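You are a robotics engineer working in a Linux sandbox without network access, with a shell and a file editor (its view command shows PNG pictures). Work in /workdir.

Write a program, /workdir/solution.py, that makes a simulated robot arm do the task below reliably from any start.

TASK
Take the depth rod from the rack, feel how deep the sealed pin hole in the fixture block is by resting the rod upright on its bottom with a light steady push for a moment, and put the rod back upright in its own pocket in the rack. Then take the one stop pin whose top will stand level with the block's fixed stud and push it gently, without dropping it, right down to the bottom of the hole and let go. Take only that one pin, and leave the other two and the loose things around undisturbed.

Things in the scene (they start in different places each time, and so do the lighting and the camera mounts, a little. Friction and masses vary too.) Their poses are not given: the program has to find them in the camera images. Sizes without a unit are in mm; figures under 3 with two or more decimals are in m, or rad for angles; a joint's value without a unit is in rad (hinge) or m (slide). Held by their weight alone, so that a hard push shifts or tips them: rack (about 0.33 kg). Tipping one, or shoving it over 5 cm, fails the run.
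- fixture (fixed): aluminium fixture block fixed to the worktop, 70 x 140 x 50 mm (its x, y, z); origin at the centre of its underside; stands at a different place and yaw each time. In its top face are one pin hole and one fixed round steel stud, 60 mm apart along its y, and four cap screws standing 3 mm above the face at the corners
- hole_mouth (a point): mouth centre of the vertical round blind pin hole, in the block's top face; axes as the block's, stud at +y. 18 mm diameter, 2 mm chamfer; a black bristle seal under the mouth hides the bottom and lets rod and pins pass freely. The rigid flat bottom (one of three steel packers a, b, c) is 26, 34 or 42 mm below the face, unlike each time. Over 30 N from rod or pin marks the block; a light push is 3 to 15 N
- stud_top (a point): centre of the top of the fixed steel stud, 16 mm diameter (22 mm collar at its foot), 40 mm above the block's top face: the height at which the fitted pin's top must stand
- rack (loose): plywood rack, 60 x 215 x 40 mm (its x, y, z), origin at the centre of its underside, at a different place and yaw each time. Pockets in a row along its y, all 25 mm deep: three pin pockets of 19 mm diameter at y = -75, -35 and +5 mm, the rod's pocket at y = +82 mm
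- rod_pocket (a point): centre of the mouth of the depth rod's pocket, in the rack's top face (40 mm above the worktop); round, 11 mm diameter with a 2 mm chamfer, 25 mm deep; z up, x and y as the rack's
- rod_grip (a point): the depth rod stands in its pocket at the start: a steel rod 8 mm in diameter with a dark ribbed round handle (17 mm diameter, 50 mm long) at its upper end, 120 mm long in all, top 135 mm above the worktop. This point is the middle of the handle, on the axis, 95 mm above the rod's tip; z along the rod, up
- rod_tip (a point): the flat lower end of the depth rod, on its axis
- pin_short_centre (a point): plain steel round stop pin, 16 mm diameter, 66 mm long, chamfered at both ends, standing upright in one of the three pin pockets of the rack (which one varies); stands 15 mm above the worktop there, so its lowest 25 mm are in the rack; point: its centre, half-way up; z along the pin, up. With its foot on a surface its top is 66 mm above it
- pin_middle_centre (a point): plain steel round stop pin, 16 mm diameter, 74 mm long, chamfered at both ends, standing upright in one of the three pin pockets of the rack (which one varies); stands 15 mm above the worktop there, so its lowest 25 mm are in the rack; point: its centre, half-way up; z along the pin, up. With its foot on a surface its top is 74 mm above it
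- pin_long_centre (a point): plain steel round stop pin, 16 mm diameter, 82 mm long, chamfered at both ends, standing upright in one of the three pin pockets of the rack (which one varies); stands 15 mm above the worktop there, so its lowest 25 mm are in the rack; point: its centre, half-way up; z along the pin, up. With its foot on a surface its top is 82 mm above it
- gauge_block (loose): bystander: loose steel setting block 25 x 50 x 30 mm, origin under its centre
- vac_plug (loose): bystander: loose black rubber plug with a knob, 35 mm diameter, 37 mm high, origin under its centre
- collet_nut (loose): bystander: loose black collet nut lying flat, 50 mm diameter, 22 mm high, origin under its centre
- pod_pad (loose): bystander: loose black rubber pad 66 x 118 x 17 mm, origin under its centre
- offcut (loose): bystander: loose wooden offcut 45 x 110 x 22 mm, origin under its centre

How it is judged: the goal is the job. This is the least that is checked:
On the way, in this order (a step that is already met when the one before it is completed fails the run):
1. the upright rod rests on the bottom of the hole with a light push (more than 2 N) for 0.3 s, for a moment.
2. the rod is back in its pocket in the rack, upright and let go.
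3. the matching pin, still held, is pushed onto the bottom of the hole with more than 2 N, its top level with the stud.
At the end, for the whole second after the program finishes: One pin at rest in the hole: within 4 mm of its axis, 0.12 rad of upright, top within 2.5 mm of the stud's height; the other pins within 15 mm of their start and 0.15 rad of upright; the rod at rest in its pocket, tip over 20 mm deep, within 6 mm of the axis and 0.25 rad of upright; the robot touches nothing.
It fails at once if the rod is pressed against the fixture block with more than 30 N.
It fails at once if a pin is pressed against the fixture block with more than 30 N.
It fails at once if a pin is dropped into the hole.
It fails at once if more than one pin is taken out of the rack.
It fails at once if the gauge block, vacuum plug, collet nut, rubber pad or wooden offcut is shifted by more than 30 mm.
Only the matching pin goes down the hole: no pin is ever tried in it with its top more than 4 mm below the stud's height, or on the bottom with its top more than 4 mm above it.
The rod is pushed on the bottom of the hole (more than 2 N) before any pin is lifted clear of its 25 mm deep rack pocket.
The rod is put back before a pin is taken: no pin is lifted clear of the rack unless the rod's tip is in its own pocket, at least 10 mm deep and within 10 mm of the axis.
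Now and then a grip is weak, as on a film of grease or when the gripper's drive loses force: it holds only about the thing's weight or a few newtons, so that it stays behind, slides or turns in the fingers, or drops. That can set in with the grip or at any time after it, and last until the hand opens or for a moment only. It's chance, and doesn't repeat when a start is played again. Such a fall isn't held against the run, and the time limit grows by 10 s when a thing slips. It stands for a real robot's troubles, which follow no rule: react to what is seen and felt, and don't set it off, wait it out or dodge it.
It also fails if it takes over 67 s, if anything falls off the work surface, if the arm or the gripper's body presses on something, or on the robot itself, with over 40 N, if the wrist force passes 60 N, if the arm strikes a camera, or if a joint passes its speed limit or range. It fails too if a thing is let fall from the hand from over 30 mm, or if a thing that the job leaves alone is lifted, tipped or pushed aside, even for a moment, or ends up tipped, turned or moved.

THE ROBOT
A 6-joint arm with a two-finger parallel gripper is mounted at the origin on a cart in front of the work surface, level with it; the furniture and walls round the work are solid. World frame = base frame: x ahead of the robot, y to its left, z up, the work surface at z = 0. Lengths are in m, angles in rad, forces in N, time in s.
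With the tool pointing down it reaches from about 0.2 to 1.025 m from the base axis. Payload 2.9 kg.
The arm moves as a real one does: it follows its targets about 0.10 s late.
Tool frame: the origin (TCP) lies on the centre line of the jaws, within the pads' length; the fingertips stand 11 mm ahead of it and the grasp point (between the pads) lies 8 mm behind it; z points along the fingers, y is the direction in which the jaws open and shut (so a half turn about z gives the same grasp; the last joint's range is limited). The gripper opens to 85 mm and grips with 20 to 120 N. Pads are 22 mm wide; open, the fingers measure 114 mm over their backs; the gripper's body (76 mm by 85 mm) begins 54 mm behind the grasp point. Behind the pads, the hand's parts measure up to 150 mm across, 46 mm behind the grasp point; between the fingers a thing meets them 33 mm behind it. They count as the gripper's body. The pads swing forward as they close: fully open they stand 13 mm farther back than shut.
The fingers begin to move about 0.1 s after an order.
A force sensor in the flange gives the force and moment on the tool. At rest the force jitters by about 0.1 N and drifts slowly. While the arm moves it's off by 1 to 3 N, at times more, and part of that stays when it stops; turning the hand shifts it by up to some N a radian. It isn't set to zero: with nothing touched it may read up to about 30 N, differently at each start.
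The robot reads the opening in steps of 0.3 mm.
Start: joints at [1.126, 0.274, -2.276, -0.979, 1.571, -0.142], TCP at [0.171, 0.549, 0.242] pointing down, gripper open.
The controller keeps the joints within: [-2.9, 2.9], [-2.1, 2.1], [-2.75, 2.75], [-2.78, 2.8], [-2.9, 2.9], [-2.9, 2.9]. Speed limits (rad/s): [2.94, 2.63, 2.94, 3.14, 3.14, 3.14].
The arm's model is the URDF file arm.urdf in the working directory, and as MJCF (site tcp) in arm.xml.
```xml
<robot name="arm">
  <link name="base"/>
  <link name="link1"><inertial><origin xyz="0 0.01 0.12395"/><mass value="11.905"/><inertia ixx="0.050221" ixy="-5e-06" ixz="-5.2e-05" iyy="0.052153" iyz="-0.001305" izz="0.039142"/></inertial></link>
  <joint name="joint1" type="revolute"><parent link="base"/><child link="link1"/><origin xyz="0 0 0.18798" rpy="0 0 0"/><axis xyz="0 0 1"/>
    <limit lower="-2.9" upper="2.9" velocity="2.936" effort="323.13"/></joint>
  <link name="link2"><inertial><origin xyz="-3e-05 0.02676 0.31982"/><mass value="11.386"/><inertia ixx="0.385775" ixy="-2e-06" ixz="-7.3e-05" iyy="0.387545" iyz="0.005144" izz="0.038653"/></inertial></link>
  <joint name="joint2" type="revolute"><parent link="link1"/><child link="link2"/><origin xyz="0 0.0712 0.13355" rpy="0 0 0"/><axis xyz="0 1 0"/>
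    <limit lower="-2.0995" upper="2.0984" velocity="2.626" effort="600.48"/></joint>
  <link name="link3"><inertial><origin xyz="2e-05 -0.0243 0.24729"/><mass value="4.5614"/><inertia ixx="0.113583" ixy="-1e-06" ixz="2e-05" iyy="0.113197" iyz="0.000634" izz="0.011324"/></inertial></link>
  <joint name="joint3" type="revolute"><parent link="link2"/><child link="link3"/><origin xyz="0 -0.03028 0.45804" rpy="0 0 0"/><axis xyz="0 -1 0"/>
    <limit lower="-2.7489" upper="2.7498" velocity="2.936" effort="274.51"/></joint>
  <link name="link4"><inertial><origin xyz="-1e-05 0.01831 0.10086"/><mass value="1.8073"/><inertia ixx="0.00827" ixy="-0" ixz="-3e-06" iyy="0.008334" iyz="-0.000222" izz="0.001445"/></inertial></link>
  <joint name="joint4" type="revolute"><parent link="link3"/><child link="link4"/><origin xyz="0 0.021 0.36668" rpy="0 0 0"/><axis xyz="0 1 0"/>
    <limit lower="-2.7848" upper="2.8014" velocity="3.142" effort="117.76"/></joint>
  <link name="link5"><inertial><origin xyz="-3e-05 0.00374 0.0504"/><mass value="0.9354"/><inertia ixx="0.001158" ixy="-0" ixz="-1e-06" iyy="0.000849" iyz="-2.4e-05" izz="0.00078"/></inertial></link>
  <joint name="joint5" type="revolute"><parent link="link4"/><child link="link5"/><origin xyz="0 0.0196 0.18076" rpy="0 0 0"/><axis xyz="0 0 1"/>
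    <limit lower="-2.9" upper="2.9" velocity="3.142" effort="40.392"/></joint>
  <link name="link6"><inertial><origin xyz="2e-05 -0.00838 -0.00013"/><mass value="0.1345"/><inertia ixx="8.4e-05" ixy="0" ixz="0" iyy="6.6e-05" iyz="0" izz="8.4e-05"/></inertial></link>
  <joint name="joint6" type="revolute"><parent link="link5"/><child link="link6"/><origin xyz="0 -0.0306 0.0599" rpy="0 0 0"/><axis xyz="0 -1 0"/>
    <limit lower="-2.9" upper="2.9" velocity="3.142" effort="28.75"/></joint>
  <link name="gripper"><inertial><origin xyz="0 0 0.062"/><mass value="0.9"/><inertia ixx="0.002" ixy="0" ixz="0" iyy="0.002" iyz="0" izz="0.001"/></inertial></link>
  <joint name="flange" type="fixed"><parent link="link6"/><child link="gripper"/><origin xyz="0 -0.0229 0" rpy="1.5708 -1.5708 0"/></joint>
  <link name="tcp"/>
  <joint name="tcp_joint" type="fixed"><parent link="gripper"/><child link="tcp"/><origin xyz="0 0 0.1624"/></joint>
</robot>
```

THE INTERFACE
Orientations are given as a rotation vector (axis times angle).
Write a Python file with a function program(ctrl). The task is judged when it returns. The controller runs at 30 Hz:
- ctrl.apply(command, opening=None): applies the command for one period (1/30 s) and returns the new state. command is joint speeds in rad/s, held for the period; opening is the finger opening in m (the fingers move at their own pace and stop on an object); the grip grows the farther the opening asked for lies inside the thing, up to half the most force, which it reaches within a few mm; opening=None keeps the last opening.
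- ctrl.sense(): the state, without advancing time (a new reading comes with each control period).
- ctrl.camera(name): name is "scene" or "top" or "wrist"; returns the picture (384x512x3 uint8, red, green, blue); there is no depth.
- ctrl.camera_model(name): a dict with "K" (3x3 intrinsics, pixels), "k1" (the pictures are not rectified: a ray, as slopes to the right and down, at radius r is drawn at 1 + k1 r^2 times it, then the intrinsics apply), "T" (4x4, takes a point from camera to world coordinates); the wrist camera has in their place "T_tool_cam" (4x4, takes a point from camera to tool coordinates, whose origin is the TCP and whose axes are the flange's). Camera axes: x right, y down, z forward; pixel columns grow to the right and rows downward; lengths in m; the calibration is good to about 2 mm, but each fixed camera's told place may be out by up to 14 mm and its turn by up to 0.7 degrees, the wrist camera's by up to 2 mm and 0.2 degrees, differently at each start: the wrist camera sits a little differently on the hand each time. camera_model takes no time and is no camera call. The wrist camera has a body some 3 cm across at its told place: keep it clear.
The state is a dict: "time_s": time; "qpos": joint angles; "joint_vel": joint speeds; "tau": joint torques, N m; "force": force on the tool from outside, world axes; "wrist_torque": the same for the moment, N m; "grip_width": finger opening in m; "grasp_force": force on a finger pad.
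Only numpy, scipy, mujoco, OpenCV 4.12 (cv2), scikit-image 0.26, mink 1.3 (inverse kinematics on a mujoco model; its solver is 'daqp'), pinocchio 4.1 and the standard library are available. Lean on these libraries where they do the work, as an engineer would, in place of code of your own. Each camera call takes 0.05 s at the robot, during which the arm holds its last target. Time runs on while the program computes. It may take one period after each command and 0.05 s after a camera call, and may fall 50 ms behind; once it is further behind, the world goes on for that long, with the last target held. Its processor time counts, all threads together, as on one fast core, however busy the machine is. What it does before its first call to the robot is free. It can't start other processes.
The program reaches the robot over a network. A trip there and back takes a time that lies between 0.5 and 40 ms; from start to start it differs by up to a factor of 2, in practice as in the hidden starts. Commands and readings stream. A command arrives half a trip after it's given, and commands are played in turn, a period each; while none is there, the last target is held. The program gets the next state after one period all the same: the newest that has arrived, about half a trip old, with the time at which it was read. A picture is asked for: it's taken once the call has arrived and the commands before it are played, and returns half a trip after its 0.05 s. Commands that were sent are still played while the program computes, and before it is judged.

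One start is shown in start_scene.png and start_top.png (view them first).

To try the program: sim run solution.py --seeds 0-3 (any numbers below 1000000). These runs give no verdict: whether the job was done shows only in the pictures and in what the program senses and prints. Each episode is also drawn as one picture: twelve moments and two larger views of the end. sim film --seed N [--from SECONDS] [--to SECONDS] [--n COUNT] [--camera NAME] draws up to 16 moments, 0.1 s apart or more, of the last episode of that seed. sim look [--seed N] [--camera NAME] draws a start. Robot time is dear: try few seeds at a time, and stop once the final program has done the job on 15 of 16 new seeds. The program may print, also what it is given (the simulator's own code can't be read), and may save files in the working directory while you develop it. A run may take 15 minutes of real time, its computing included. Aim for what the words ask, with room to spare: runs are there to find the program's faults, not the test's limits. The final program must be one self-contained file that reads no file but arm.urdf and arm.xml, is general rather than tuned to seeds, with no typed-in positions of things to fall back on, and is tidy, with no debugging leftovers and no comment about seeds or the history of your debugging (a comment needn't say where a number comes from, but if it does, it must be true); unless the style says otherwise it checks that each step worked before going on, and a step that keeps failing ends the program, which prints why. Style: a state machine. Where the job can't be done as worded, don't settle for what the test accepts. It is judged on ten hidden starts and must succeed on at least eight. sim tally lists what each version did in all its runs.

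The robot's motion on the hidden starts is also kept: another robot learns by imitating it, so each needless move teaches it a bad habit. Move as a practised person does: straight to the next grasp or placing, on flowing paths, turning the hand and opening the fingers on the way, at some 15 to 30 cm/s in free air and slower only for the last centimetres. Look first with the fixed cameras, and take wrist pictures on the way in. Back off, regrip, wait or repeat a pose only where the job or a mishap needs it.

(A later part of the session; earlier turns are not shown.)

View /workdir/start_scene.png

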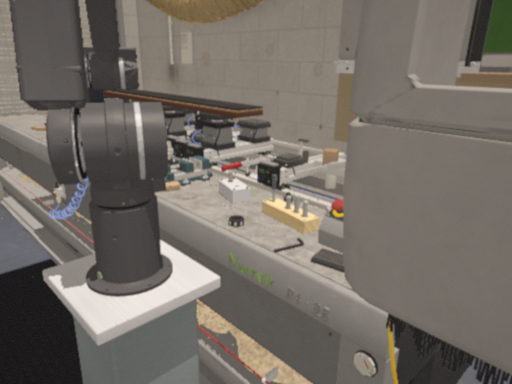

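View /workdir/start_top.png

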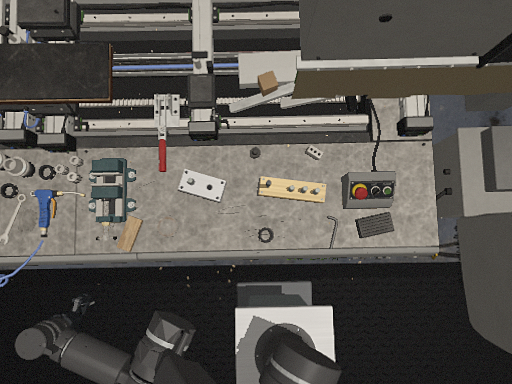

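```bash
cd /workdir; python - <<'E'
exec(open('dev/ed.py').read())
rep('''        error = due - state["qpos"]\n''','''        error = self.error = due - state["qpos"]\n''')
rep("        self.speed, self.acceleration, self.sliding, self.lead, self.integral, self.correction = np.zeros((6, 6))","        self.speed, self.acceleration, self.error, self.sliding = np.zeros((4, 6))\n        self.lead, self.integral, self.correction = np.zeros((3, 6))")
rep("    def add(self",'''    def stray(self, point):
        """How far a point of the tool is, sideways, from where it should be by now."""
        return (self.tool() - self.tool(self.state["qpos"] + self.servo.error))[:3] @ np.r_[point, 1] * [1, 1, 0]

    def add(self''')
rep("        speed = dragged = 0.0\n","        speed, dragged, trim = 0.0, 0.0, np.zeros(3)\n")
rep("            speed = min(speed + 0.2","            if z < target.mouth and not self.firm():\n                limits.append(1.5 * self.TOUCH_SPEED)\n            speed = min(speed + 0.2")
rep("            arm.tick(-speed * UP, braced=feeling)\n","""            sideways = 4 * (np.clip(-arm.stray(peg.tip), -0.001, 0.001) - trim) * (not feeling)
            trim += sideways * DT
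            arm.tick(sideways - speed * UP, braced=feeling)
""")
rep("self.regained():\n                if self.check_peg","self.regained():\n                arm.settle()\n                if self.check_peg")
rep("""        arm, peg = self.arm, self.peg
        arm.halt()
        self.setback""","""        arm, peg = self.arm, self.peg
        arm.opening = self.OPEN
        arm.halt()
        self.setback""")
rep("HOVER = 0.012","HOVER = 0.010"); rep("while arm.time_left > 0.1:","while arm.time_left > 0.04:"); rep("0.0077)","0.0076)")
rep("slide_cost, shift_cost=0.3, slides","slide_cost, max_shift=0.0024, slides")
rep("The costs weigh any slide along it, and a shift of 1 mm across it, against the match.","A slide has to improve the match by slide_cost to be believed.")
rep("""        shift, swing_out = (g[..., None] for g in np.mgrid[-12:13, -30:31] * 0.0002)
        score = -shift_cost * (shift / 0.001) ** 2""","""        steps = round(max_shift / 0.0002)
        shift, swing_out = (g[..., None] for g in np.mgrid[-steps:steps + 1, -30:31] * 0.0002)
        score = -1.5 * (shift / max_shift) ** 2""")
rep("shifts = np.arange(-16, 17) * 0.0004","shifts = np.arange(-steps - 20, steps + 21, 2) * 0.0002")
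rep("shift_cost=0.08,","max_shift=peg.play(peg.socket) + 0.003,")
rep("socket.radius - self.sections[-1][2] + 0.0005","self.play(socket) + 0.0003"); rep("target.radius - peg.sections[-1][2] < 0.003","peg.play(target) < 0.003")
rep("    def _rim_match",'''    def play(self, socket):
        return socket.radius - self.sections[-1][2]

    def _rim_match''')
rep("        peg.gripped(view.tool","        peg.lean = peg.lean - np.outer(peg.lean @ jaws, jaws)\n        peg.gripped(view.tool")
rep("        sideways = self.arm.steer(self.hover_pose())\n","        sideways = self.arm.steer(self.hover_pose())\n        if self.target is self.pocket and self.scene.pin_order()[1] < 0.6:\n            self.scene.size_up_pins(view)\n")
save()
E
sed -i "s/^_wrap(Scene,'pin_order'.*/_wrap(Job,'choose_pin',lambda s,r:print('   order',s.scene.pin_order()[0],round(s.scene.pin_order()[1],2)))/" dev/rec.py; cat solution.py
```

```bash
cd /workdir; sed -n 285,690p solution.py
```

```text
"""Gauge the sealed pin hole with the depth rod, then fit the matching stop pin."""
import itertools
from collections import Counter, deque

import cv2
import mink
import mujoco
import numpy as np
from scipy.interpolate import CubicHermiteSpline, make_interp_spline
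from scipy.ndimage import maximum_filter1d
from scipy.optimize import least_squares
from scipy.spatial.transform import Rotation

cv2.setNumThreads(1)

# ---------------------------------------------------------------- the parts (m)
FACE_Z = 0.050
STUD_TOP_Z = 0.090
HOLE_Y, STUD_Y = -0.025, 0.035
RACK_Z = 0.040
POCKET_FLOOR_Z = 0.015
PIN_POCKETS_Y = (-0.075, -0.035, 0.005)
ROD_POCKET_Y = 0.082
HOLE_DEPTHS = np.array([0.026, 0.034, 0.042])
PIN_LENGTHS = HOLE_DEPTHS + STUD_TOP_Z - FACE_Z
PIN_RADIUS = 0.008
ROD_LENGTH = 0.120
CORNERS = list(itertools.product((-1, 1), repeat=2))
UP = np.array([0.0, 0.0, 1.0])

DT = 1 / 30
RISE = np.array([0.0, 0, 1, 0, 0])      # straight up, as a change of the hand's pose
FINGERTIP, PALM = 0.011, 0.041          # ahead of and behind the TCP


def unit(vectors):
    return vectors / (np.linalg.norm(vectors, axis=-1, keepdims=True) + 1e-12)


def place(pose, points):
    """Points of a part that stands at pose (x, y, yaw), in world coordinates."""
    c, s = np.cos(pose[2]), np.sin(pose[2])
    return np.asarray(points) @ np.array([[c, s, 0], [-s, c, 0], [0, 0, 1]]) + [pose[0], pose[1], 0]


# ---------------------------------------------------------------- the arm
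def orientation(pose):
    """The tool's rotation matrix at a pose of the hand."""
    return Rotation.from_euler("ZXY", [pose[3], np.pi, pose[4]]).as_matrix()


class Stroke:
    """A smooth change of the hand's pose (x, y, z, yaw, pitch); overlapping strokes add up to a flowing path."""
    SPEED, TURN_RATES, ACCELERATION, MIN_RAMP = 0.27, (1.9, 0.8), 0.5, 0.2

    def __init__(self, change, delay=0.0, speed=SPEED):
        self.change = np.array(change, float)
        length = max(np.linalg.norm(self.change[:3]), np.abs(self.change[3:] / self.TURN_RATES).max() * speed)
        self.ramp = max(self.MIN_RAMP, min(speed / self.ACCELERATION, np.sqrt(length / self.ACCELERATION)))
        self.duration = self.ramp + max(self.ramp, length / speed)
        self.clock = -delay

    @classmethod
    def braking(cls, rate):
        """The second half of a stroke whose peak is the given rate."""
        stroke = cls(rate * cls.MIN_RAMP)
        stroke.clock = stroke.ramp = cls.MIN_RAMP
        stroke.duration = 2 * cls.MIN_RAMP
        return stroke

    def share(self, t):
        """The share of the change that is done t seconds after the stroke began."""
        def run_up(t):
            u = np.clip(t, 0, self.ramp)
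            return (u - self.ramp / np.pi * np.sin(np.pi * u / self.ramp)) / 2 + np.maximum(t - self.ramp, 0)
        braking = self.duration - self.ramp
        return (run_up(t) - run_up(t - braking)) / braking

    def advance(self):
        self.clock += DT
        return self.change * (self.share(self.clock) - self.share(self.clock - DT))

    @property
    def time_left(self):
        return self.duration - self.clock


class FrictionLead:
    """Offsets the joint targets so that the servos supply the friction and inertia torques at once.
    Without this the joints stick at every start and reversal, and the hand strays by some mm.
    The servo constants were identified from logged joint torques."""
    STIFFNESS = np.array([4200.0, 8200, 3800, 1700, 600, 400])
    DAMPING = np.array([330.0, 570, 180, 36, 8, 6])
    FRICTION = np.array([14.5, 45, 15.2, 5.5, 0, 1.6])
    DRAG = np.array([14.0, 45, 15, 2.5, 0, 0.8])
    INTEGRAL_RATE, INTEGRAL_FREEZE_SPEED = 4.0, 0.3
    REVERSAL = np.array([2, 1, 2, 4, 2, 2]) * 1e-4      # joint travel in which the friction builds up
    # A servo follows this blend of the targets sent 0, 1, 2 ... periods ago.
    BLEND = np.array([0, 0.02, 0.16, 0.31, 0.23, 0.12, 0.07, 0.05, 0.04])

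    def __init__(self, model, state):
        self.model, self.data = model, mujoco.MjData(model)
        self.speed, self.acceleration, self.error, self.sliding = np.zeros((4, 6))
        self.lead, self.integral, self.correction = np.zeros((3, 6))
        self.latest = np.array([state["qpos"], self.lead, self.integral])
        self.history = deque([(state["time_s"] - age, self.latest) for age in (1, 0)], maxlen=26)

    def played(self, state):
        """Note that the latest target was sent in the period before this state."""
        time, before = self.history[-1]
        start = max(state["time_s"] - DT, time + 1e-6)
        self.history.extend([(start, before), (max(state["time_s"], start + 1e-6), self.latest)])

    def target(self, planned, state, resting, braced):
        """The joint targets to send. Resting leaves the joints stuck where they are;
        braced keeps the elbow from giving way to a push from below."""
        times, values = zip(*self.history)
        past = make_interp_spline(times, values, k=1)(
            np.clip(state["time_s"] - DT * np.arange(len(self.BLEND)), times[0], times[-1]))
        due, lead, integral = np.tensordot(self.BLEND, past, 1)
        due_speed = -self.BLEND @ np.gradient(past[:, 0] + past[:, 1], DT, axis=0)
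        error = self.error = due - state["qpos"]

        # The torque that the model leaves unexplained is what the servos' integrators hold.
        self.data.qpos[:], self.data.qvel[:] = state["qpos"], state["joint_vel"]
        mujoco.mj_forward(self.model, self.data)
        torque = state["tau"] - self.data.qfrc_bias - self.DAMPING * (due_speed - state["joint_vel"])
        self.correction += 0.35 * (torque / self.STIFFNESS - error - lead - integral - self.correction)

        speed = (planned - self.latest[0]) / DT
        if resting:
            speed = self.speed = self.acceleration = np.zeros(6)
        else:
            wanted = speed + 3 * (error - np.clip(error, -3e-4, 3e-4))
            self.sliding = np.clip(self.sliding + wanted * DT / self.REVERSAL, -1, 1)
        if braced:
            self.sliding[2] = min(self.sliding[2], 0)
        acceleration, inertial = (speed - self.speed) / DT, np.zeros(6)
        mujoco.mj_mulM(self.model, self.data, inertial, 2 * acceleration - self.acceleration)
        self.speed, self.acceleration = speed, acceleration
        needed = self.FRICTION * self.sliding + self.DRAG * speed + inertial
        shortfall = needed / self.STIFFNESS - self.integral - self.correction - self.lead
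        self.lead = self.lead + shortfall * DT / (DT + self.DAMPING / self.STIFFNESS)
        if not resting and np.abs(speed).max() < self.INTEGRAL_FREEZE_SPEED:
            self.integral = self.integral + self.INTEGRAL_RATE * DT * (self.lead + error)
        self.latest = np.array([planned, self.lead, self.integral])
        return planned + self.lead


class Arm:
    """Streams the strokes under way to the joints, the tool pointing down."""
    MAX_JOINT_SPEED = 2.4
    PICTURE_AGE = 0.065                 # typical, at the reading that follows it

    def __init__(self, ctrl):
        model = mujoco.MjModel.from_xml_path("arm.xml")
        self.planned, self.probe = mink.Configuration(model), mink.Configuration(model)
        self.task = mink.FrameTask("tcp", "site", position_cost=1.0, orientation_cost=0.3)
        self.ctrl = ctrl
        self.states = deque([ctrl.sense()], maxlen=12)
        self.servo = FrictionLead(model, self.state)
        self.sent = np.array(self.state["qpos"])
        self.planned.update(self.sent)
        tool = self.tool()
        self.pose = np.r_[tool[:3, 3], np.arctan2(tool[1, 0], tool[0, 0]), 0]
        self.strokes = []
        self.opening = None
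        self.weakest_grip = 0.0             # the least force on a pad since this was last set

    @property
    def state(self):
        return self.states[-1]

    @property
    def goal(self):
        """Where the strokes under way end."""
        return self.pose + sum(s.change * (1 - s.share(s.clock)) for s in self.strokes)

    @property
    def time_left(self):
        return max((s.time_left for s in self.strokes), default=0.0)

    @property
    def position(self):
        return self.tool()[:3, 3]

    def recent(self, key, count):
        return [state[key] for state in self.states][-count:]

    def tool(self, q=None):
        self.probe.update(self.state["qpos"] if q is None else q)
        return self.probe.get_transform_frame_to_world("tcp", "site").as_matrix()

    def stray(self, point):
        """How far a point of the tool is, sideways, from where it should be by now."""
        return (self.tool() - self.tool(self.state["qpos"] + self.servo.error))[:3] @ np.r_[point, 1] * [1, 1, 0]

    def add(self, stroke):
        self.strokes.append(stroke)
        return stroke

    def steer(self, xy):
        """Bend the path under way so that it ends over xy."""
        return self.add(Stroke([*(xy[:2] - self.goal[:2]), 0, 0, 0]))

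    def tick(self, velocity=(0, 0, 0), resting=False, braced=False):
        """One control period along the strokes, plus an extra velocity of the hand."""
        self.pose = self.pose + np.r_[velocity, 0, 0] * DT + sum(s.advance() for s in self.strokes)
        self.strokes = [s for s in self.strokes if s.time_left > 0]
        turn = mink.SO3.from_matrix(orientation(self.pose))
        self.task.set_target(mink.SE3.from_rotation_and_translation(turn, self.pose[:3]))
        for _ in range(2):
            self.planned.integrate_inplace(mink.solve_ik(self.planned, [self.task], DT, "daqp", damping=1e-9), DT)
        target = self.servo.target(self.planned.q, self.state, resting, braced)
        command = np.clip((target - self.sent) / DT, -self.MAX_JOINT_SPEED, self.MAX_JOINT_SPEED)
        self.sent = self.sent + command * DT
        self._note(self.ctrl.apply(command, self.opening))
        self.servo.played(self.state)

    def _note(self, state):
        if state["time_s"] > self.state["time_s"]:
            self.states.append(state)
            self.weakest_grip = min(self.weakest_grip, state["grasp_force"])

    def run_until(self, done):
        while self.strokes and not done():
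            self.tick()

    def finish(self, early=0.0):
        self.run_until(lambda: self.time_left <= early)

    def wait(self, seconds, done=lambda: False):
        for _ in range(round(seconds / DT)):
            if done():
                break
            self.tick(resting=not self.strokes)
        return done()

    def halt(self):
        """Drop the strokes under way and brake smoothly."""
        rate = sum(s.advance() for s in self.strokes) / DT + np.zeros_like(self.pose)
        self.strokes = [Stroke.braking(rate)]
        self.finish()

    def settle(self, squeeze=0.0):
        """On contact, call the height target back to just below where the hand is."""
        self.strokes = []
        self.pose[2] = self.position[2] - squeeze
        self.tick(resting=True)

    def picture(self):
        """A wrist picture, with the tool's frame when it was taken and that frame's rate of change."""
        rgb = self.ctrl.camera("wrist")
        self._note(self.ctrl.sense())
        joints = CubicHermiteSpline(*(self.recent(key, 8) for key in ("time_s", "qpos", "joint_vel")))
        taken = self.state["time_s"] - self.PICTURE_AGE
        early, tool, late = (self.tool(joints(taken + dt)) for dt in (-0.01, 0, 0.01))
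        return rgb, tool, (late - early) / 0.02


# ---------------------------------------------------------------- pictures
class View:
    """A picture, and the camera frame it was taken from."""

    def __init__(self, rgb, model, frame):
        self.K, self.k1, self.frame = np.asarray(model["K"]), model["k1"], np.asarray(frame)
        self.rgb = cv2.GaussianBlur(rgb.astype(np.float32), (0, 0), 0.7)
        self.grey = cv2.transform(self.rgb, np.full((1, 3), 1 / 3))
        self.yellow = cv2.transform(self.rgb, np.array([[0.5, 0.5, -1.0]]))

    def project(self, points, frame=None):
        frame = self.frame if frame is None else frame
        local = (points - frame[:3, 3]) @ frame[:3, :3]
        slopes = np.clip(local[..., :2] / np.maximum(local[..., 2:], 1e-3), -1.3, 1.3)
        slopes = slopes * (1 + self.k1 * (slopes ** 2).sum(-1, keepdims=True))
        return slopes * self.K.diagonal()[:2] + self.K[:2, 2]

    def sample(self, channel, points, frame=None):
        """A channel's values at a 2-D array of points."""
        pixels = self.project(points, frame).astype(np.float32)
        return cv2.remap(channel, pixels, None, cv2.INTER_CUBIC, borderMode=cv2.BORDER_REPLICATE)

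    def step(self, channel, points, offsets, frame=None):
        """A channel's change across each of a 2-D array of points."""
        return self.sample(channel, points + offsets, frame) - self.sample(channel, points - offsets, frame)

    def edges(self, channel, points, normals, tangents, reach, frame=None):
        """Search along each normal for the steepest rise of the channel.
        Returns the pixels found, the outline's normals in the picture and the rise per mm."""
        step = 0.0004
        offsets = np.arange(-reach, reach + step / 2, step)
        slope = np.gradient(self.sample(channel, points[:, None] + offsets[:, None] * normals[:, None], frame), axis=1)
        best = slope[:, 1:-1].argmax(1) + 1
        a, b, c = (slope[np.arange(len(points)), best + i] for i in (-1, 0, 1))
        offset = offsets[best] + step * np.clip((a - c) / 2 / np.minimum(a - 2 * b + c, -1e-6), -1, 1)
        found = points + offset[:, None] * normals
        pixels = self.project(found, frame)
        along = self.project(found + 1e-3 * tangents, frame) - pixels
        across = unit(along[:, ::-1] * [1, -1])
        inside = ((pixels > 3) & (pixels < np.array(channel.shape[::-1]) - 4)).all(1)
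        return pixels, across, np.where(inside & (b >= a) & (b >= c), b * 1e-3 / step, 0)


def robust_fit(errors, guess, mean, covariance):
    """Fit parameters to errors in pixels, some of them outliers, and to a Gaussian prior.
    Returns the parameters and their covariance."""
    whiten = np.linalg.inv(np.linalg.cholesky(covariance))

    def residuals(x):
        e = errors(x) / 0.5
        return np.r_[0.7 * np.sign(e) * np.sqrt(np.log1p(e * e)), whiten @ (x - mean)]

    fit = least_squares(residuals, guess, x_scale=np.sqrt(covariance.diagonal()), ftol=3e-3, max_nfev=8)
    return fit.x, np.linalg.inv(fit.jac.T @ fit.jac)


def ring(count):
    angles = np.linspace(0, 2 * np.pi, count, endpoint=False)
    return np.c_[np.cos(angles), np.sin(angles), np.zeros(count)]


def spot_outline(centre, radius, count):
    """Rows of (point, direction in which the picture brightens) round a dark spot."""
    return np.c_[centre + radius * ring(count), ring(count)]


def face_outline(half_x, half_y, z):
    """The same round a bright rectangle."""
    return np.array([[s * half_x, y, z, -s, 0, 0] for s in (-1, 1) for y in np.linspace(-0.93, 0.93, 20) * half_y]
                    + [[x, s * half_y, z, 0, -s, 0] for s in (-1, 1) for x in np.linspace(-0.85, 0.85, 12) * half_x])
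< truncated lines 331-760 >
...point(RACK, ROD_POCKET_Y), 0.045, POCKET_FLOOR_Z + ROD_LENGTH + 0.008)]
        return [(xy, radius, z + hang) for xy, radius, z in found]

    def standing(self):
        """Top and downward axis of the peg where it stands."""
        peg = self.peg
        slant = peg.lean[1] - peg.lean[0]
        slant[2] = np.sqrt(peg.length ** 2 - slant @ slant)
        return np.r_[self.centre(peg.socket)[:2], peg.floor] + peg.lean[0] + slant, -slant / peg.length

    def grip_pose(self, yaw):
        top, axis = self.standing()
        return np.r_[top + self.peg.grip * axis, yaw, 0]

    def open_hand(self, opening):
        self.arm.opening = opening
        if not self.arm.wait(1.5, lambda: self.arm.state["grip_width"] > 0.021):
            raise GiveUp("the hand does not open")

    def check_peg(self, view, hidden_below=-1.0, suspect=False):
        slide_cost = 0.0 if suspect or self.arm.weakest_grip < self.FIRM else 0.2
        slide = self.peg.observe(view, self.scene.mount(self.scene.x), hidden_below, slide_cost)
        self.arm.weakest_grip = min(self.arm.recent("grasp_force", 2))
        if slide:
            self.slipped = True
            print(f"{self.arm.state['time_s']:.1f} s: the {self.peg.name} has slid {slide * 1e3:.0f} mm in the fingers.")
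        return slide

    def locate(self, part):
        """Take a wrist picture and fit the part to it. The rack is loose, so it may have been nudged."""
        while True:
            view = self.scene.look(self.arm)
            if part is RACK:
                self.scene.covariance[part.index, part.index] += np.diag([0.001, 0.001, 0.01]) ** 2
            if self.scene.refine(view, part, need_spots=part is FIXTURE) or self.scene.acquire(view, part):
                return view
            self.setback(f"the wrist camera does not find the {part.name}")
            self.arm.wait(0.3)

    # -- states

    def approach(self):
        """Fly to above the rod, finding fixture, rack and the order of the pins on the way."""
        arm, scene = self.arm, self.scene
        scene.survey(self.ctrl)
        arm.opening = self.OPEN
        flight = arm.add(Stroke(np.r_[self.centre(self.pocket)[:2], 0.215, scene.x[RACK.index][2], 0] - arm.goal))
        arm.finish(early=0.45)
        arm.add(Stroke(-0.055 * RISE, speed=0.12))
        arm.run_until(lambda: flight.time_left < 0.28)
        view = scene.look(arm)
        scene.centre_on_pads(view, arm.state["grip_width"])
        surveyed = scene.point(RACK, 0)
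        if not scene.acquire(view, RACK):
            arm.finish()
            view = self.locate(RACK)
        arm.steer(self.centre(self.pocket))
        arm.tick()
        scene.x[FIXTURE.index][:2] += (scene.point(RACK, 0) - surveyed)[:2]     # the overhead camera's error
        scene.acquire(view, FIXTURE)
        arm.tick()
        scene.size_up_pins(view)
        return self.descend

    def reach(self):
        """Go over to the peg, turning the jaws square to the row of pins, or the way that the rod leans."""
        arm, peg = self.arm, self.peg
        arm.opening = self.OPEN
        yaw = arm.goal[3]
        if peg is not self.rod:
            yaw = self.scene.x[RACK.index][2] + np.pi / 2
        elif np.linalg.norm(peg.lean[1]) > 0.005:
            yaw = np.arctan2(peg.lean[1, 1], peg.lean[1, 0]) % np.pi - np.pi / 2
        goal = self.grip_pose(yaw)
        goal[2] = max(goal[2] + peg.grip + 0.025, 0.125)
        swing(arm, goal, 0, 0, self.obstacles(FINGERTIP))
        return self.descend

    def descend(self):
        """A last picture from just above the peg, then down around it."""
        arm = self.arm
        arm.finish(early=0.22)
        view = self.locate(self.peg.socket.part)
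        goal = self.grip_pose(arm.goal[3])
        arm.steer(goal)
        arm.add(Stroke(goal - arm.goal))
        arm.tick()
        if self.peg.socket is self.pocket and not self.setbacks:
            self.scene.size_up_pins(view)
            arm.tick()
            self.scene.refine(view, FIXTURE)
        arm.finish(early=0.1)
        return self.grip

    def grip(self):
        """Close on the peg, the jaws centred on its socket so that they stand it up, and see how it lies."""
        arm, peg = self.arm, self.peg
        jaws = orientation(arm.goal)[:, 1]
        off_centre = jaws @ (self.centre(peg.socket) - arm.goal[:3])
        if abs(off_centre) > 0.001:
            arm.add(Stroke(np.r_[off_centre * jaws, 0, 0], delay=arm.time_left, speed=0.05))
            arm.finish(early=0.1)
        arm.opening = self.SHUT
        arm.finish()
        if not (arm.wait(0.7, self.firm) and self.holding()):
            self.setback(f"no firm grip on the {peg.name}")
            return self.reopen if self.holding() else self.search
        arm.weakest_grip = arm.state["grasp_force"]
        arm.settle()
        view = self.scene.look(arm)
        mount = self.scene.mount(self.scene.x)
        peg.lean = peg.lean - np.outer(peg.lean @ jaws, jaws)
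        peg.gripped(view.tool, mount, *self.standing())
        peg.observe(view, mount, peg.socket.mouth, slide_cost=0, max_shift=peg.play(peg.socket) + 0.003,
                    slides=peg.floor - np.array(peg.socket.floors))
        self.target, self.slipped = self.destination(), False
        return self.retouch if peg.socket is self.target else self.carry

    def reopen(self):
        """Let go of the standing peg and bring the fingers to where they should hold it."""
        arm = self.arm
        self.open_hand(self.AJAR)
        arm.add(Stroke(self.grip_pose(arm.goal[3]) - arm.goal))
        arm.finish()
        return self.grip

    def carry(self):
        """Lift the peg out and bring its tip over the target, watching that it stays in the hand."""
        arm, peg = self.arm, self.peg
        hang, goal = peg.tip[2], self.hover_pose()
        across = swing(arm, goal, peg.socket.mouth + hang + 0.006, goal[2] + 0.002, self.obstacles(hang))
        while arm.time_left > 0.04:
            arm.tick()
            if not self.holding():
                return self.search
            if not self.firm() and across.clock < 0:
                return self.stop_lifting
            if self.regained():
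                arm.add(Stroke(self.check_peg(self.scene.look(arm)) * RISE))
        return self.aim

    def stop_lifting(self):
        """The grip weakened over the peg's own socket: go on if it is well held again, else set it down."""
        arm, peg = self.arm, self.peg
        arm.halt()
        if not self.holding():
            return self.search
        self.check_peg(self.scene.look(arm), peg.socket.mouth)
        if self.firm() and peg.top[2] < 0.007 - peg.grip:
            return self.carry
        self.target = peg.socket
        return self.regrip if self.tip_z() < peg.floor + 0.005 else self.insert

    def aim(self):
        """Line the tip up with the mouth, both seen in one picture."""
        view = self.locate(self.target.part)
        self.arm.tick()
        slide = self.check_peg(view)
        if slide > self.HOVER / 2:
            self.arm.add(Stroke(slide * RISE))
        sideways = self.arm.steer(self.hover_pose())
        if self.target is self.pocket and self.scene.pin_order()[1] < 0.6:
            self.scene.size_up_pins(view)
        self.arm.finish(early=0.3 if np.linalg.norm(sideways.change) > 0.005 or slide else 1.0)
        return self.insert

    def insert(self):
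        """Lower the peg until it is felt to touch: slowly through a tight mouth and near the floor."""
        arm, peg, target = self.arm, self.peg, self.target
        tight = peg.play(target) < 0.003
        zones = [(max(target.floors) + (0.006 if self.slipped else 0.003), -1.0, self.TOUCH_SPEED)]
        if tight:
            zones.append((target.mouth + 0.0005, target.mouth - 0.0025, self.MOUTH_SPEED))
        if self.blocked_at is not None:
            begin = self.blocked_at + orientation(arm.pose)[2] @ peg.tip + 0.002
            zones.append((begin, begin - 0.005, self.TOUCH_SPEED))
        forces = deque(arm.recent("force", 3), maxlen=12)
        speed, dragged, trim = 0.0, 0.0, np.zeros(3)
        while self.holding():
            z = arm.pose[2] + orientation(arm.pose)[2] @ peg.tip
            limits = [slow + 4 * max(z - begin, 0) for begin, end, slow in zones if z > end]
            if z < target.mouth and not self.firm():
                limits.append(1.5 * self.TOUCH_SPEED)
            speed = min(speed + 0.2 * DT, self.BORE_SPEED, *limits)
            feeling = z < zones[0][0]
            sideways = 4 * (np.clip(-arm.stray(peg.tip), -0.001, 0.001) - trim) * (not feeling)
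            trim += sideways * DT
            arm.tick(sideways - speed * UP, braced=feeling)
            self.unloaded = np.median(forces, axis=0)
            if self.load() > 2.0 + 40 * speed:
                return self.press if self.tip_z() < max(target.floors) + 0.008 else self.back_off
            dragged = dragged + speed * DT if feeling and self.load() > 1.0 else 0.0
            if not dragged:
                forces.append(arm.state["force"])
            too_deep = self.tip_z() < min(target.floors) - 0.003
            if too_deep or dragged > 0.003 or self.regained():
                arm.settle()
                if self.check_peg(self.scene.look(arm), target.mouth, suspect=True) < -0.0015 or too_deep:
                    return self.regrip
                return self.insert
        return self.search

    def retouch(self):
        """Lift the tip just off the floor: the joints can't start smoothly against it."""
        self.arm.add(Stroke(0.004 * RISE))
        self.arm.finish()
        self.arm.wait(0.1)
        return self.insert

    def back_off(self):
        """The tip has met the rim: lift it a little, giving way to the chamfer, and aim again."""
        arm = self.arm
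        sideways = (arm.state["force"] - self.unloaded) * [1, 1, 0]
        arm.settle()
        self.setback(f"the {self.peg.name} is blocked on its way into the {self.target.name}")
        self.blocked_at = arm.position[2]
        self.nudge += 0.001 * sideways / max(np.linalg.norm(sideways), 2.0)
        arm.add(Stroke((self.hover_pose() - arm.goal) * RISE))
        arm.finish()
        return self.aim

    def press(self):
        """Hold a light, steady push on the floor."""
        arm, target = self.arm, self.target
        arm.settle(0.0005)
        arm.wait(0.1)
        pushes = []
        for _ in range(13 if target is self.hole else 2):
            arm.tick(resting=True)
            pushes.append(self.load())
        if not self.holding():
            return self.search
        light = target is self.hole and min(pushes) < self.PUSH
        suspect = light or abs(self.nearest_floor() - self.tip_z()) > 0.0015
        if suspect or len(target.floors) > 1:
            self.check_peg(self.scene.look(arm), target.mouth, suspect)
        if target is not self.destination() or light and (self.slipped or not self.firm()):
            return self.regrip
        if light:
            tries = self.setback(f"the {self.peg.name}'s push on the bottom is too light")
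            return self.regrip if tries > 1 else self.retouch
        floor = self.nearest_floor()
        print(f"The {self.peg.name} rests {(target.mouth - self.tip_z()) * 1e3:.1f} mm down the {target.name}, "
              f"pushed with {np.mean(pushes):.1f} N.")
        if abs(floor - self.tip_z()) > 0.0025:
            if target is self.pocket:       # the pocket's known floor shows that the depth felt can't be trusted
                self.hole.floors = list(FACE_Z - HOLE_DEPTHS)
            return self.regrip
        target.floors, self.nudge, self.blocked_at = [floor], np.zeros(3), None
        self.peg.socket, self.peg.floor, self.peg.lean = target, floor, np.zeros((2, 3))
        if self.peg is not self.rod:
            return self.leave
        if target is self.pocket:
            return self.choose_pin
        self.target = self.pocket
        return self.carry if self.firm() else self.regrip

    def regrip(self):
        """The peg has shifted in the fingers: if it stands on the target's floor, take hold of it afresh."""
        peg, target = self.peg, self.target
        if self.tip_z() > max(target.floors) + 0.008:
            return self.back_off
        self.arm.settle()
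        self.setback(f"the {peg.name} gives way in the fingers")
        peg.socket, peg.lean = target, np.zeros((2, 3))
        peg.floor = self.nearest_floor()
        return self.reopen

    def search(self):
        """The hand is empty: look whether the peg stands where it came from or where it was going."""
        arm, peg = self.arm, self.peg
        arm.opening = self.OPEN
        arm.halt()
        self.setback(f"the {peg.name} is not in the hand")
        socket = min((peg.socket, self.target), key=lambda s: np.linalg.norm((self.centre(s) - arm.position)[:2]))
        height = max(max(socket.floors) + peg.length + 0.03, 0.125)
        sidestep = np.r_[0.05 * orientation(arm.goal)[:2, 0], 0, 0, 0]
        above = np.r_[self.centre(socket)[:2], height, arm.goal[3], 0]
        swing(arm, above, height - 0.012, 0, self.obstacles(FINGERTIP))
        arm.opening = self.WIDE
        arm.finish()
        arm.wait(0.6, lambda: arm.state["grip_width"] > self.WIDE - 0.01)
        views = [self.locate(socket.part)]
        arm.add(Stroke(-sidestep))          # one view alone can't tell height from lean
        arm.finish()
        views.append(self.locate(socket.part))
        match, floor, lean = peg.find_in(views, socket, self.centre(socket))
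        if match < self.SEEN:
            raise GiveUp(f"the {peg.name} has fallen")
        peg.socket, peg.floor, peg.lean = socket, floor, lean
        return self.reach

    def choose_pin(self):
        """Let the rod go and pick the pin that suits the depth felt."""
        self.open_hand(self.OPEN)
        order, lead = self.scene.pin_order()
        if lead < 0.2:
            raise GiveUp("the pins cannot be told apart")
        size = int(np.abs(PIN_LENGTHS + self.hole.floors[0] - STUD_TOP_Z).argmin())
        socket = Socket("pin's pocket", RACK, PIN_POCKETS_Y[order.index(size)], 0.0095, [POCKET_FLOOR_Z])
        length = PIN_LENGTHS[size]
        self.peg, self.target = Peg("pin", length, [(0, length - 0.0015, 0.0076)], 0.017, socket), self.hole
        print(f"Taking the {length * 1e3:.0f} mm pin.")
        return self.reach

    def leave(self):
        """Let the pin go and rise clear of it."""
        self.open_hand(self.OPEN)
        self.arm.add(Stroke(0.065 * RISE))
        self.arm.finish()
        match, _, _ = self.peg.find_in([self.locate(FIXTURE)], self.hole, self.centre(self.hole))
        if match < self.SEEN:
            raise GiveUp("the pin is not seen standing in the hole")
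        print("The pin is fitted.")


def program(ctrl):
    Job(ctrl).run()
```

```text
        return self.sample(channel, points + offsets, frame) - self.sample(channel, points - offsets, frame)

    def edges(self, channel, points, normals, tangents, reach, frame=None):
        """Search along each normal for the steepest rise of the channel.
        Returns the pixels found, the outline's normals in the picture and the rise per mm."""
        step = 0.0004
        offsets = np.arange(-reach, reach + step / 2, step)
        slope = np.gradient(self.sample(channel, points[:, None] + offsets[:, None] * normals[:, None], frame), axis=1)
        best = slope[:, 1:-1].argmax(1) + 1
        a, b, c = (slope[np.arange(len(points)), best + i] for i in (-1, 0, 1))
        offset = offsets[best] + step * np.clip((a - c) / 2 / np.minimum(a - 2 * b + c, -1e-6), -1, 1)
        found = points + offset[:, None] * normals
        pixels = self.project(found, frame)
        along = self.project(found + 1e-3 * tangents, frame) - pixels
        across = unit(along[:, ::-1] * [1, -1])
        inside = ((pixels > 3) & (pixels < np.array(channel.shape[::-1]) - 4)).all(1)
        return pixels, across, np.where(inside & (b >= a) & (b >= c), b * 1e-3 / step, 0)


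def robust_fit(errors, guess, mean, covariance):
    """Fit parameters to errors in pixels, some of them outliers, and to a Gaussian prior.
    Returns the parameters and their covariance."""
    whiten = np.linalg.inv(np.linalg.cholesky(covariance))

    def residuals(x):
        e = errors(x) / 0.5
        return np.r_[0.7 * np.sign(e) * np.sqrt(np.log1p(e * e)), whiten @ (x - mean)]

    fit = least_squares(residuals, guess, x_scale=np.sqrt(covariance.diagonal()), ftol=3e-3, max_nfev=8)
    return fit.x, np.linalg.inv(fit.jac.T @ fit.jac)


def ring(count):
    angles = np.linspace(0, 2 * np.pi, count, endpoint=False)
    return np.c_[np.cos(angles), np.sin(angles), np.zeros(count)]


def spot_outline(centre, radius, count):
    """Rows of (point, direction in which the picture brightens) round a dark spot."""
    return np.c_[centre + radius * ring(count), ring(count)]


def face_outline(half_x, half_y, z):
    """The same round a bright rectangle."""
    return np.array([[s * half_x, y, z, -s, 0, 0] for s in (-1, 1) for y in np.linspace(-0.93, 0.93, 20) * half_y]
                    + [[x, s * half_y, z, 0, -s, 0] for s in (-1, 1) for x in np.linspace(-0.85, 0.85, 12) * half_x])


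CELL = 0.003


def cover(distance):
    return np.clip(0.5 - distance / CELL, 0, 1)


class Part:
    """How the top face of the fixture or the rack looks: a bright rectangle with dark spots, in some channel."""

    def __init__(self, name, index, channel, half_size, spots, hidden_spots=()):
        self.name, self.index, self.channel, self.z = name, index, channel, half_size[2]
        self.half_size = half_size
        self.spots = [*spots, *hidden_spots]
        border = face_outline(*half_size)
        self.outline = np.vstack([border] + [spot_outline(s[:3], s[3], round(s[3] * 2400)) for s in spots])
        self.first_spot = len(border)

    def template(self, yaw):
        half = int(np.hypot(*self.half_size[:2]) / CELL) + 5
        u, v = np.mgrid[-half:half + 1, -half:half + 1] * CELL
        x, y = u * np.cos(yaw) + v * np.sin(yaw), v * np.cos(yaw) - u * np.sin(yaw)
        outside = np.maximum(abs(x) - self.half_size[0], abs(y) - self.half_size[1])
        dark = sum(cover(np.hypot(x - s[0], y - s[1]) - s[3]) for s in self.spots)
        face, rim = cover(outside) - dark, cover(outside - 3 * CELL) - cover(outside)
        return (1.7 * face / face.sum() - rim / rim.sum() - 0.7 * dark / dark.sum()).astype(np.float32)

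    def search(self, view, centre, reach, templates):
        """The pose, to within a cell or two, at which one of the (yaw, template) pairs fits the view best."""
        margin = len(templates[0][1]) // 2
        nx, ny = (int(r / CELL) + margin for r in reach)
        x, y = np.mgrid[-nx:nx + 1, -ny:ny + 1] * CELL
        grid = np.dstack([x + centre[0], y + centre[1], np.full_like(x, self.z)])
        plan = view.sample(getattr(view, self.channel), grid)
        fits = [(*cv2.minMaxLoc(cv2.matchTemplate(plan, t, cv2.TM_CCORR))[1::2], yaw) for yaw, t in templates]
        _, (column, row), yaw = max(fits)
        return np.r_[grid[row + margin, column + margin, :2], yaw]


# Layout of the vector that Scene estimates.
MOUNT_SHIFT, MOUNT_TURN, PICTURE_LAG, JITTER = slice(0, 3), slice(3, 6), 6, slice(7, 10)
FIXTURE = Part("fixture", slice(10, 13), "grey", (0.035, 0.070, FACE_Z),
               [(0, HOLE_Y, FACE_Z - 0.0024, 0.0087)]
               + [(a * 0.026, b * 0.061, FACE_Z + 0.0013, 0.0049) for a, b in CORNERS])
RACK = Part("rack", slice(13, 16), "yellow", (0.030, 0.1075, RACK_Z),
            [(a * 0.022, b * 0.099, RACK_Z + 0.0007, 0.0041) for a, b in CORNERS],
            [(0, y, RACK_Z, PIN_RADIUS) for y in (*PIN_POCKETS_Y, ROD_POCKET_Y)])


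class Scene:
    """Estimates the poses of fixture and rack together with the wrist camera's mounting and timing,
    with an iterated Kalman filter on the outlines seen in the wrist pictures."""
    WORKTOP_CENTRE, WORKTOP_REACH = (0.54, 0.12), (0.16, 0.40)
    HAND_ROW = 240                      # the fingers reach up to this row of the wrist picture

    def __init__(self):
        yaws = np.radians(np.arange(-60, 61, 5))
        self.templates = {part: [(yaw, part.template(yaw)) for yaw in yaws] for part in (FIXTURE, RACK)}
        self.x = np.zeros(16)
        self.covariance = np.diag(np.r_[[0.002] * 3, [0.007] * 3, 0.025, np.ones(9)] ** 2)
        self.model = None
        self.pin_evidence = np.zeros((3, 3))

    def point(self, part, y, z=0.0):
        return place(self.x[part.index], [0, y, z])

    def loosen(self, index, sigmas):
        self.covariance[index, :] = self.covariance[:, index] = 0
        self.covariance[index, index] = np.diag(np.square(sigmas))

    def survey(self, ctrl):
        """Rough poses from the overhead camera."""
        self.model, top = ctrl.camera_model("wrist"), ctrl.camera_model("top")
        view = View(ctrl.camera("top"), top, top["T"])
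        for part in (FIXTURE, RACK):
            self.x[part.index] = part.search(view, self.WORKTOP_CENTRE, self.WORKTOP_REACH, self.templates[part])
            self.loosen(part.index, (0.02, 0.02, 0.1))

    def mount(self, x):
        mount = np.array(self.model["T_tool_cam"])
        mount[:3, 3] += x[MOUNT_SHIFT]
        mount[:3, :3] = mount[:3, :3] @ Rotation.from_rotvec(x[MOUNT_TURN]).as_matrix()
        return mount

    def camera(self, view, x):
        frame = (view.tool + x[PICTURE_LAG] * view.tool_rate) @ self.mount(x)
        frame[:3, 3] += x[JITTER]
        return frame

    def look(self, arm):
        rgb, tool, rate = arm.picture()
        view = View(rgb, self.model, np.eye(4))
        view.tool, view.tool_rate = tool, rate
        self.x[JITTER] = 0
        self.loosen(JITTER, [0.0003] * 3)
        self.covariance[JITTER, JITTER] += 0.007 ** 2 * np.outer(rate[:3, 3], rate[:3, 3])
        view.frame = self.camera(view, self.x)
        return view

    def acquire(self, view, part):
        """Find a part afresh, within some cm of where it is believed to be."""
        pose = self.x[part.index]
        near = [t for t in self.templates[part] if abs(t[0] - pose[2]) < 0.14]
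        believed = self.x.copy(), self.covariance.copy()
        self.x[part.index] = part.search(view, pose, (0.045, 0.045), near)
        self.loosen(part.index, (0.01, 0.01, 0.1))
        if self.refine(view, part, (0.006, 0.004, 0.002)):
            return True
        self.x, self.covariance = believed
        return False

    def _best_shift(self, view, part):
        """The shift on the worktop, up to 15 mm each way, that puts most of a part's outline on edges."""
        pose = self.x[part.index]
        shifts = np.mgrid[-10:11, -10:11, 0:1].reshape(3, -1).T * 0.0015
        rise = view.step(getattr(view, part.channel), place(pose, part.outline[:, :3]) + shifts[:, None],
                         place([0, 0, pose[2]], part.outline[:, 3:]) * 0.0012).clip(0)
        return shifts[np.argmax((rise / (rise + 8)).sum(1) - 400 * np.linalg.norm(shifts, axis=1)), :2]

    def _outline_errors(self, view, part, x, reach):
        pose = x[part.index]
        normals = place([0, 0, pose[2]], part.outline[:, 3:])
        pixels, across, rise = view.edges(getattr(view, part.channel), place(pose, part.outline[:, :3]),
                                          normals, np.cross(UP, normals), reach, self.camera(view, x))
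        seen = (rise > 2) & (pixels[:, 1] < self.HAND_ROW)
        points, pixels, across = part.outline[seen, :3], pixels[seen], across[seen]

        def errors(x):
            return ((view.project(place(x[part.index], points), self.camera(view, x)) - pixels) * across).sum(1)

        return errors, np.flatnonzero(seen)

    def refine(self, view, part, reaches=(0.003, 0.002), need_spots=True):
        """Fit a part's outline to the view; False, and nothing changed, if too little of it fits."""
        x = self.x.copy()
        x[part.index][:2] += self._best_shift(view, part)
        for reach in reaches:
            errors, seen = self._outline_errors(view, part, x, reach)
            x, covariance = robust_fit(errors, x, self.x, self.covariance)
        fitting = seen[np.abs(errors(x)) < 1.0]
        spots = (fitting >= part.first_spot).sum()
        if len(fitting) < max(22, 0.7 * len(seen)) or spots < 20 * need_spots:
            return False
        self.x, self.covariance = x, covariance
        view.frame = self.camera(view, x)
        return True

    def centre_on_pads(self, view, width):
        """Correct the camera's mounting so that the light sides of the two pads lie evenly about the tool's axis."""
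        edges = np.array([[0.011, width / 2 + y, z, 0, towards, 0] for y, towards in ((0.0008, 1), (0.0062, -1))
                          for z in np.linspace(-0.024, -0.012, 5)])
        sides = []
        for side in (edges, edges * [1, -1, 1, 1, -1, 1]):
            sides.append((side[:, :3], *view.edges(view.grey, side[:, :3], side[:, 3:], UP, 0.003, self.mount(self.x))))
        seen = (sides[0][3] > 3) & (sides[1][3] > 3)

        def errors(x):
            return sum(((view.project(points, self.mount(x)) - pixels) * across).sum(1)
                       for points, pixels, across, _ in sides)[seen] / 2

        self.x, self.covariance = robust_fit(errors, self.x, self.x, self.covariance)

    def size_up_pins(self, view):
        """Add up, for each pocket and each length, how clearly the view shows the rim of a pin's top there."""
        normals = ring(28)
        shifts = np.array([[x, y, 0] for x in (-1, 0, 1) for y in (-1, 0, 1)]) * 0.0007
        for (i, y), (j, length) in itertools.product(enumerate(PIN_POCKETS_Y), enumerate(PIN_LENGTHS)):
            centres = self.point(RACK, y, POCKET_FLOOR_Z + length) + shifts[:, None]
            inner, outer = (np.log(view.sample(view.rgb, centres + r * normals).clip(0) + 10) for r in (0.0064, 0.0088))
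            contrast = np.linalg.norm(inner - outer, axis=2)
            self.pin_evidence[i, j] += np.minimum(contrast, 0.3).mean(1).max() / 0.3

    def pin_order(self):
        """The index of the pin's length for each pocket, and the lead of this order over the next best."""
        ranked = sorted((self.pin_evidence[range(3), order].sum(), order) for order in itertools.permutations(range(3)))
        return ranked[-1][1], ranked[-1][0] - ranked[-2][0]


def swing(arm, goal, leave_z, enter_z, obstacles=()):
    """Plan up, across and down as one curve: straight up to leave_z, straight down from enter_z,
    and over the obstacles (xy, radius, z). Returns the stroke across."""
    start = arm.goal
    across = Stroke((goal - start) * (1 - RISE))
    t = np.arange(0, across.duration, DT / 2)
    path = start[:2] + across.share(t)[:, None] * across.change[:2]
    floor = np.full(len(t), -1.0)
    for xy, radius, z in [(start, 0.03, leave_z), (goal, 0.03, enter_z), *obstacles]:
        floor = np.where(np.linalg.norm(path - xy[:2], axis=1) < radius, np.maximum(floor, z), floor)
    floor[np.minimum(*(np.linalg.norm(path - end[:2], axis=1) for end in (start, goal))) < 0.0003] = -1
    peak = max(floor.max() + 0.012, start[2], goal[2])
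    up, down = Stroke((peak - start[2]) * RISE, speed=0.22), Stroke((goal[2] - peak) * RISE, speed=0.2)
    delays = np.arange(0, 8, DT)
    wait = next(d for d in delays if (start[2] + up.change[2] * up.share(t + d) >= floor).all())
    risen = start[2] + up.change[2] * up.share(t + wait)
    across.clock = -wait
    down.clock = -next(d for d in delays if (risen + down.change[2] * down.share(t + wait - d) >= floor).all())
    arm.strokes += [up, across, down]
    return across


# ---------------------------------------------------------------- the job
class Socket:
    """An upright round hole in a part, its floor at one of the given heights."""

    def __init__(self, name, part, y, radius, floors):
        self.name, self.part, self.y, self.radius, self.floors = name, part, y, radius, list(floors)
        self.mouth = part.z


class Peg:
    """The rod or a pin: cylinders (from, to, radius) measured from its top."""
    TOP_RADIUS = 0.0074                 # of the flat inside the chamfer

    def __init__(self, name, length, sections, grip, socket):
        self.name, self.length, self.sections = name, length, sections
        self.grip = grip                            # how far below its top the TCP goes
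        self.socket = socket                        # where it stands, or last stood
        self.lean = np.zeros((2, 3))                # standing: offsets of tip and top from the socket's axis
        self.floor = socket.floors[0]               # standing: height of its tip
        self.top, self.tilt = np.zeros(3), 0.0      # held: in the tool frame, tilted about the jaws' direction
        self.mount = None                           # held: the camera's mounting when it was last seen
        self.shades = None                          # how it looked when first gripped

    @property
    def axis(self):
        return np.array([np.sin(self.tilt), 0, np.cos(self.tilt)])

    @property
    def tip(self):
        return self.top + self.length * self.axis

    def play(self, socket):
        return socket.radius - self.sections[-1][2]

    def _rim_match(self, view, mount, depth, radius, side, shifts, slides):
        """From 0 to 1, how well half a rim lies on an edge, for each shift across the peg and slide along it."""
        across = np.cross([0, 1, 0], self.axis)
        angles = np.linspace(-1.05, 1.05, 12)[:, None]
        normals = side * np.cos(angles) * across + np.sin(angles) * [0, 1, 0]
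        centres = self.top + shifts[:, None, None] * across + (depth + slides[:, None]) * self.axis
        step = view.step(view.rgb, centres.reshape(-1, 1, 3) + radius * normals, 0.0005 * normals, mount)
        contrast = np.linalg.norm(step.reshape(len(shifts), len(slides), 4, 3, 3).mean(3), axis=3)
        return np.square(contrast / (maximum_filter1d(contrast, 11, axis=0) + 1.5)).mean(2)

    def _follow(self, mount):
        """Keep the peg on its line of sight when the camera's mounting has been corrected since it was seen."""
        sight = mount[:3, :3] @ self.mount[:3, :3].T @ (self.top - self.mount[:3, 3])
        self.top = (mount[:3, 3] + sight * ((self.top - mount[:3, 3]) @ self.axis) / (sight @ self.axis)) * [1, 0, 1]
        self.mount = mount

    def gripped(self, tool, mount, top, axis):
        """The hand has closed on the peg, which has this top and axis in the world."""
        self.top = (top - tool[:3, 3]) @ tool[:3, :3] * [1, 0, 1]
        self.tilt, self.mount = np.arctan2(*(axis @ tool[:3, :3])[::2]), mount

    def _shades(self, view, mount, hidden_below, slides):
        """Log colours over the peg's top and the side of its upper section, for each slide along it."""
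        across = np.cross([0, 1, 0], self.axis)
        _, end, radius = self.sections[0]
        visible = view.tool[2] @ np.r_[self.top, 1] - hidden_below
        depths = np.minimum(np.linspace(0.008, end - 0.004, 12), visible - 0.004)
        side = [depth * self.axis + radius * (np.cos(a) * across + [0, np.sin(a), 0])
                for depth in depths for a in (-0.85, 0, 0.85)]
        disc = 0.0055 * ring(18)[:, :2] @ np.array([across, [0, 1, 0]])
        points = self.top + np.vstack([disc, side]) + slides[:, None, None] * self.axis
        return np.log(view.sample(view.rgb, points, mount).clip(0) + 10)

    def observe(self, view, mount, hidden_below, slide_cost, max_shift=0.0024, slides=np.arange(-20, 29) * 0.001):
        """Update how the peg lies in the hand from its rims and shades in a wrist picture, and return how far
        it has slid. A slide has to improve the match by slide_cost to be believed."""
        self._follow(mount)
        slides = slides[(slides == 0) | (self.top[2] + slides > -PALM) & (self.top[2] + slides < FINGERTIP)]
        steps = round(max_shift / 0.0002)
        shift, swing_out = (g[..., None] for g in np.mgrid[-steps:steps + 1, -30:31] * 0.0002)
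        score = -1.5 * (shift / max_shift) ** 2 - 0.12 * np.log1p((swing_out / 0.001) ** 2)
        score = score - slide_cost * (slides != 0) - 15 * np.abs(slides)
        if hidden_below < 0:
            score = score - 0.5 * (slides < 0)      # in free air nothing pushes it up
        if self.shades is not None:
            change = self._shades(view, mount, hidden_below, slides) - self.shades
            change = np.abs(change - np.median(change, axis=1, keepdims=True).clip(-0.25, 0.25)).mean(2)
            score = score - 3 * np.minimum(change / 0.3, 1).mean(1)
        shifts = np.arange(-steps - 20, steps + 21, 2) * 0.0002
        rims = [(0, self.TOP_RADIUS, side) for side in (-1, 1)] + [(end, r, 1) for _, end, r in self.sections]
        for depth, radius, side in rims:
            if view.tool[2] @ np.r_[self.top + depth * self.axis, 1] > hidden_below:
                match = self._rim_match(view, mount, depth, radius, side, shifts, slides)
                offset = (shift + swing_out * depth / self.length)[..., 0]
                score = score + make_interp_spline(shifts, match, k=2)(np.clip(offset, shifts[0], shifts[-1]))
        i, j, k = np.unravel_index(score.argmax(), score.shape)
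        self.top = self.top + shift[i, j] * np.cross([0, 1, 0], self.axis) + slides[k] * self.axis
        self.tilt += swing_out[i, j, 0] / self.length
        if self.shades is None:
            self.shades = self._shades(view, mount, hidden_below, np.zeros(1))
        return slides[k]

    def outline_match(self, view, tops, axes, visible_length):
        """Up to 1, how well the view shows the peg, for each guess of its top and axis: edges along
        its outline, and within it one even grey along each section."""
        sideways = unit(np.cross(axes, tops - view.frame[:3, 3]))
        rim = ring(18)[:, :2] @ np.stack([sideways, np.cross(axes, sideways)], 1)
        points, normals = [tops[:, None] + self.TOP_RADIUS * rim], [rim]
        tangents, flaws = [np.cross(axes[:, None], rim)], []
        for begin, end, radius in self.sections:
            depths = np.linspace(begin + 0.004, min(end, visible_length) - 0.002, 9)[:, None]
            spine = tops[:, None] + depths * axes[:, None]
            for side in (-1, 1):
                normals.append(np.repeat(side * sideways[:, None], 9, 1))
                tangents.append(np.repeat(2 * axes[:, None], 9, 1))
                points.append(spine + radius * normals[-1])
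            facing = np.cross(axes, sideways)
            front = np.hstack([spine + radius * (0.87 * facing + side * sideways)[:, None] for side in (-0.5, 0.5)])
            grey, yellow = view.sample(view.grey, front) + 10, view.sample(view.yellow, front)
            uneven = np.log(grey.clip(1)).reshape(-1, 2, 9).std(2).mean(1)
            flaws.append(uneven + 2 * (yellow / grey - 0.08).clip(0).mean(1))
        across, along = (np.linalg.norm(view.step(view.rgb, np.hstack(points), 0.001 * np.hstack(directions))
                                        .reshape(len(tops), -1, 3, 3).mean(2), axis=2)
                         for directions in (normals, tangents))
        return ((across - along) / (across + along + 4)).mean(1) - np.mean(flaws, 0)

    def find_in(self, views, socket, centre):
        """The best fit of the peg standing or leaning in a socket: (match, floor, lean)."""
        play = self.play(socket) + 0.0003
        offsets = np.vstack([np.zeros(3), 0.5 * play * ring(6), play * ring(12)])
        fits = []
        for floor in socket.floors:
            sunk = socket.mouth - 0.002 - floor
            reach = play * (2 * self.length / sunk - 1)
            tops = np.mgrid[-reach:reach:0.0015, -reach:reach:0.0015, 0:1].reshape(3, -1).T
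            leans = np.stack([-tops * play / reach, tops], 1)[np.linalg.norm(tops, axis=1) < reach]
            for _ in range(2):
                slant = leans[:, 1] - leans[:, 0]
                slant[:, 2] = np.sqrt(self.length ** 2 - np.square(slant).sum(1))
                guess = np.r_[centre[:2], floor] + leans[:, 0] + slant, -slant / self.length, self.length - sunk
                match = np.mean([self.outline_match(view, *guess) for view in views], 0)
                best = np.argsort(-match)[:20]
                fits.append((match[best[0]], floor, leans[best[0]]))
                leans = np.array([[tip, top] for top in leans[best, 1] for tip in offsets])
        return max(fits, key=lambda fit: fit[0])


class GiveUp(Exception):
    pass


class Job:
    """The state machine: each state is a method that returns the next state."""
    WIDE, OPEN, AJAR, SHUT = 0.07, 0.038, 0.026, 0.004
    HOVER = 0.010                       # of a peg's tip over a mouth, before it goes in
    TOUCH_SPEED, MOUTH_SPEED, BORE_SPEED = 0.0045, 0.009, 0.06
    PUSH = 3.5                          # N, the least push that counts as resting on the floor
    FIRM = 48.0                         # N, the least force on a pad in a good grip
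    SEEN = 0.33                         # the least outline match of a peg that is really there
    MAX_TRIES = 6

    def __init__(self, ctrl):
        self.scene = Scene()
        self.ctrl, self.arm = ctrl, Arm(ctrl)
```

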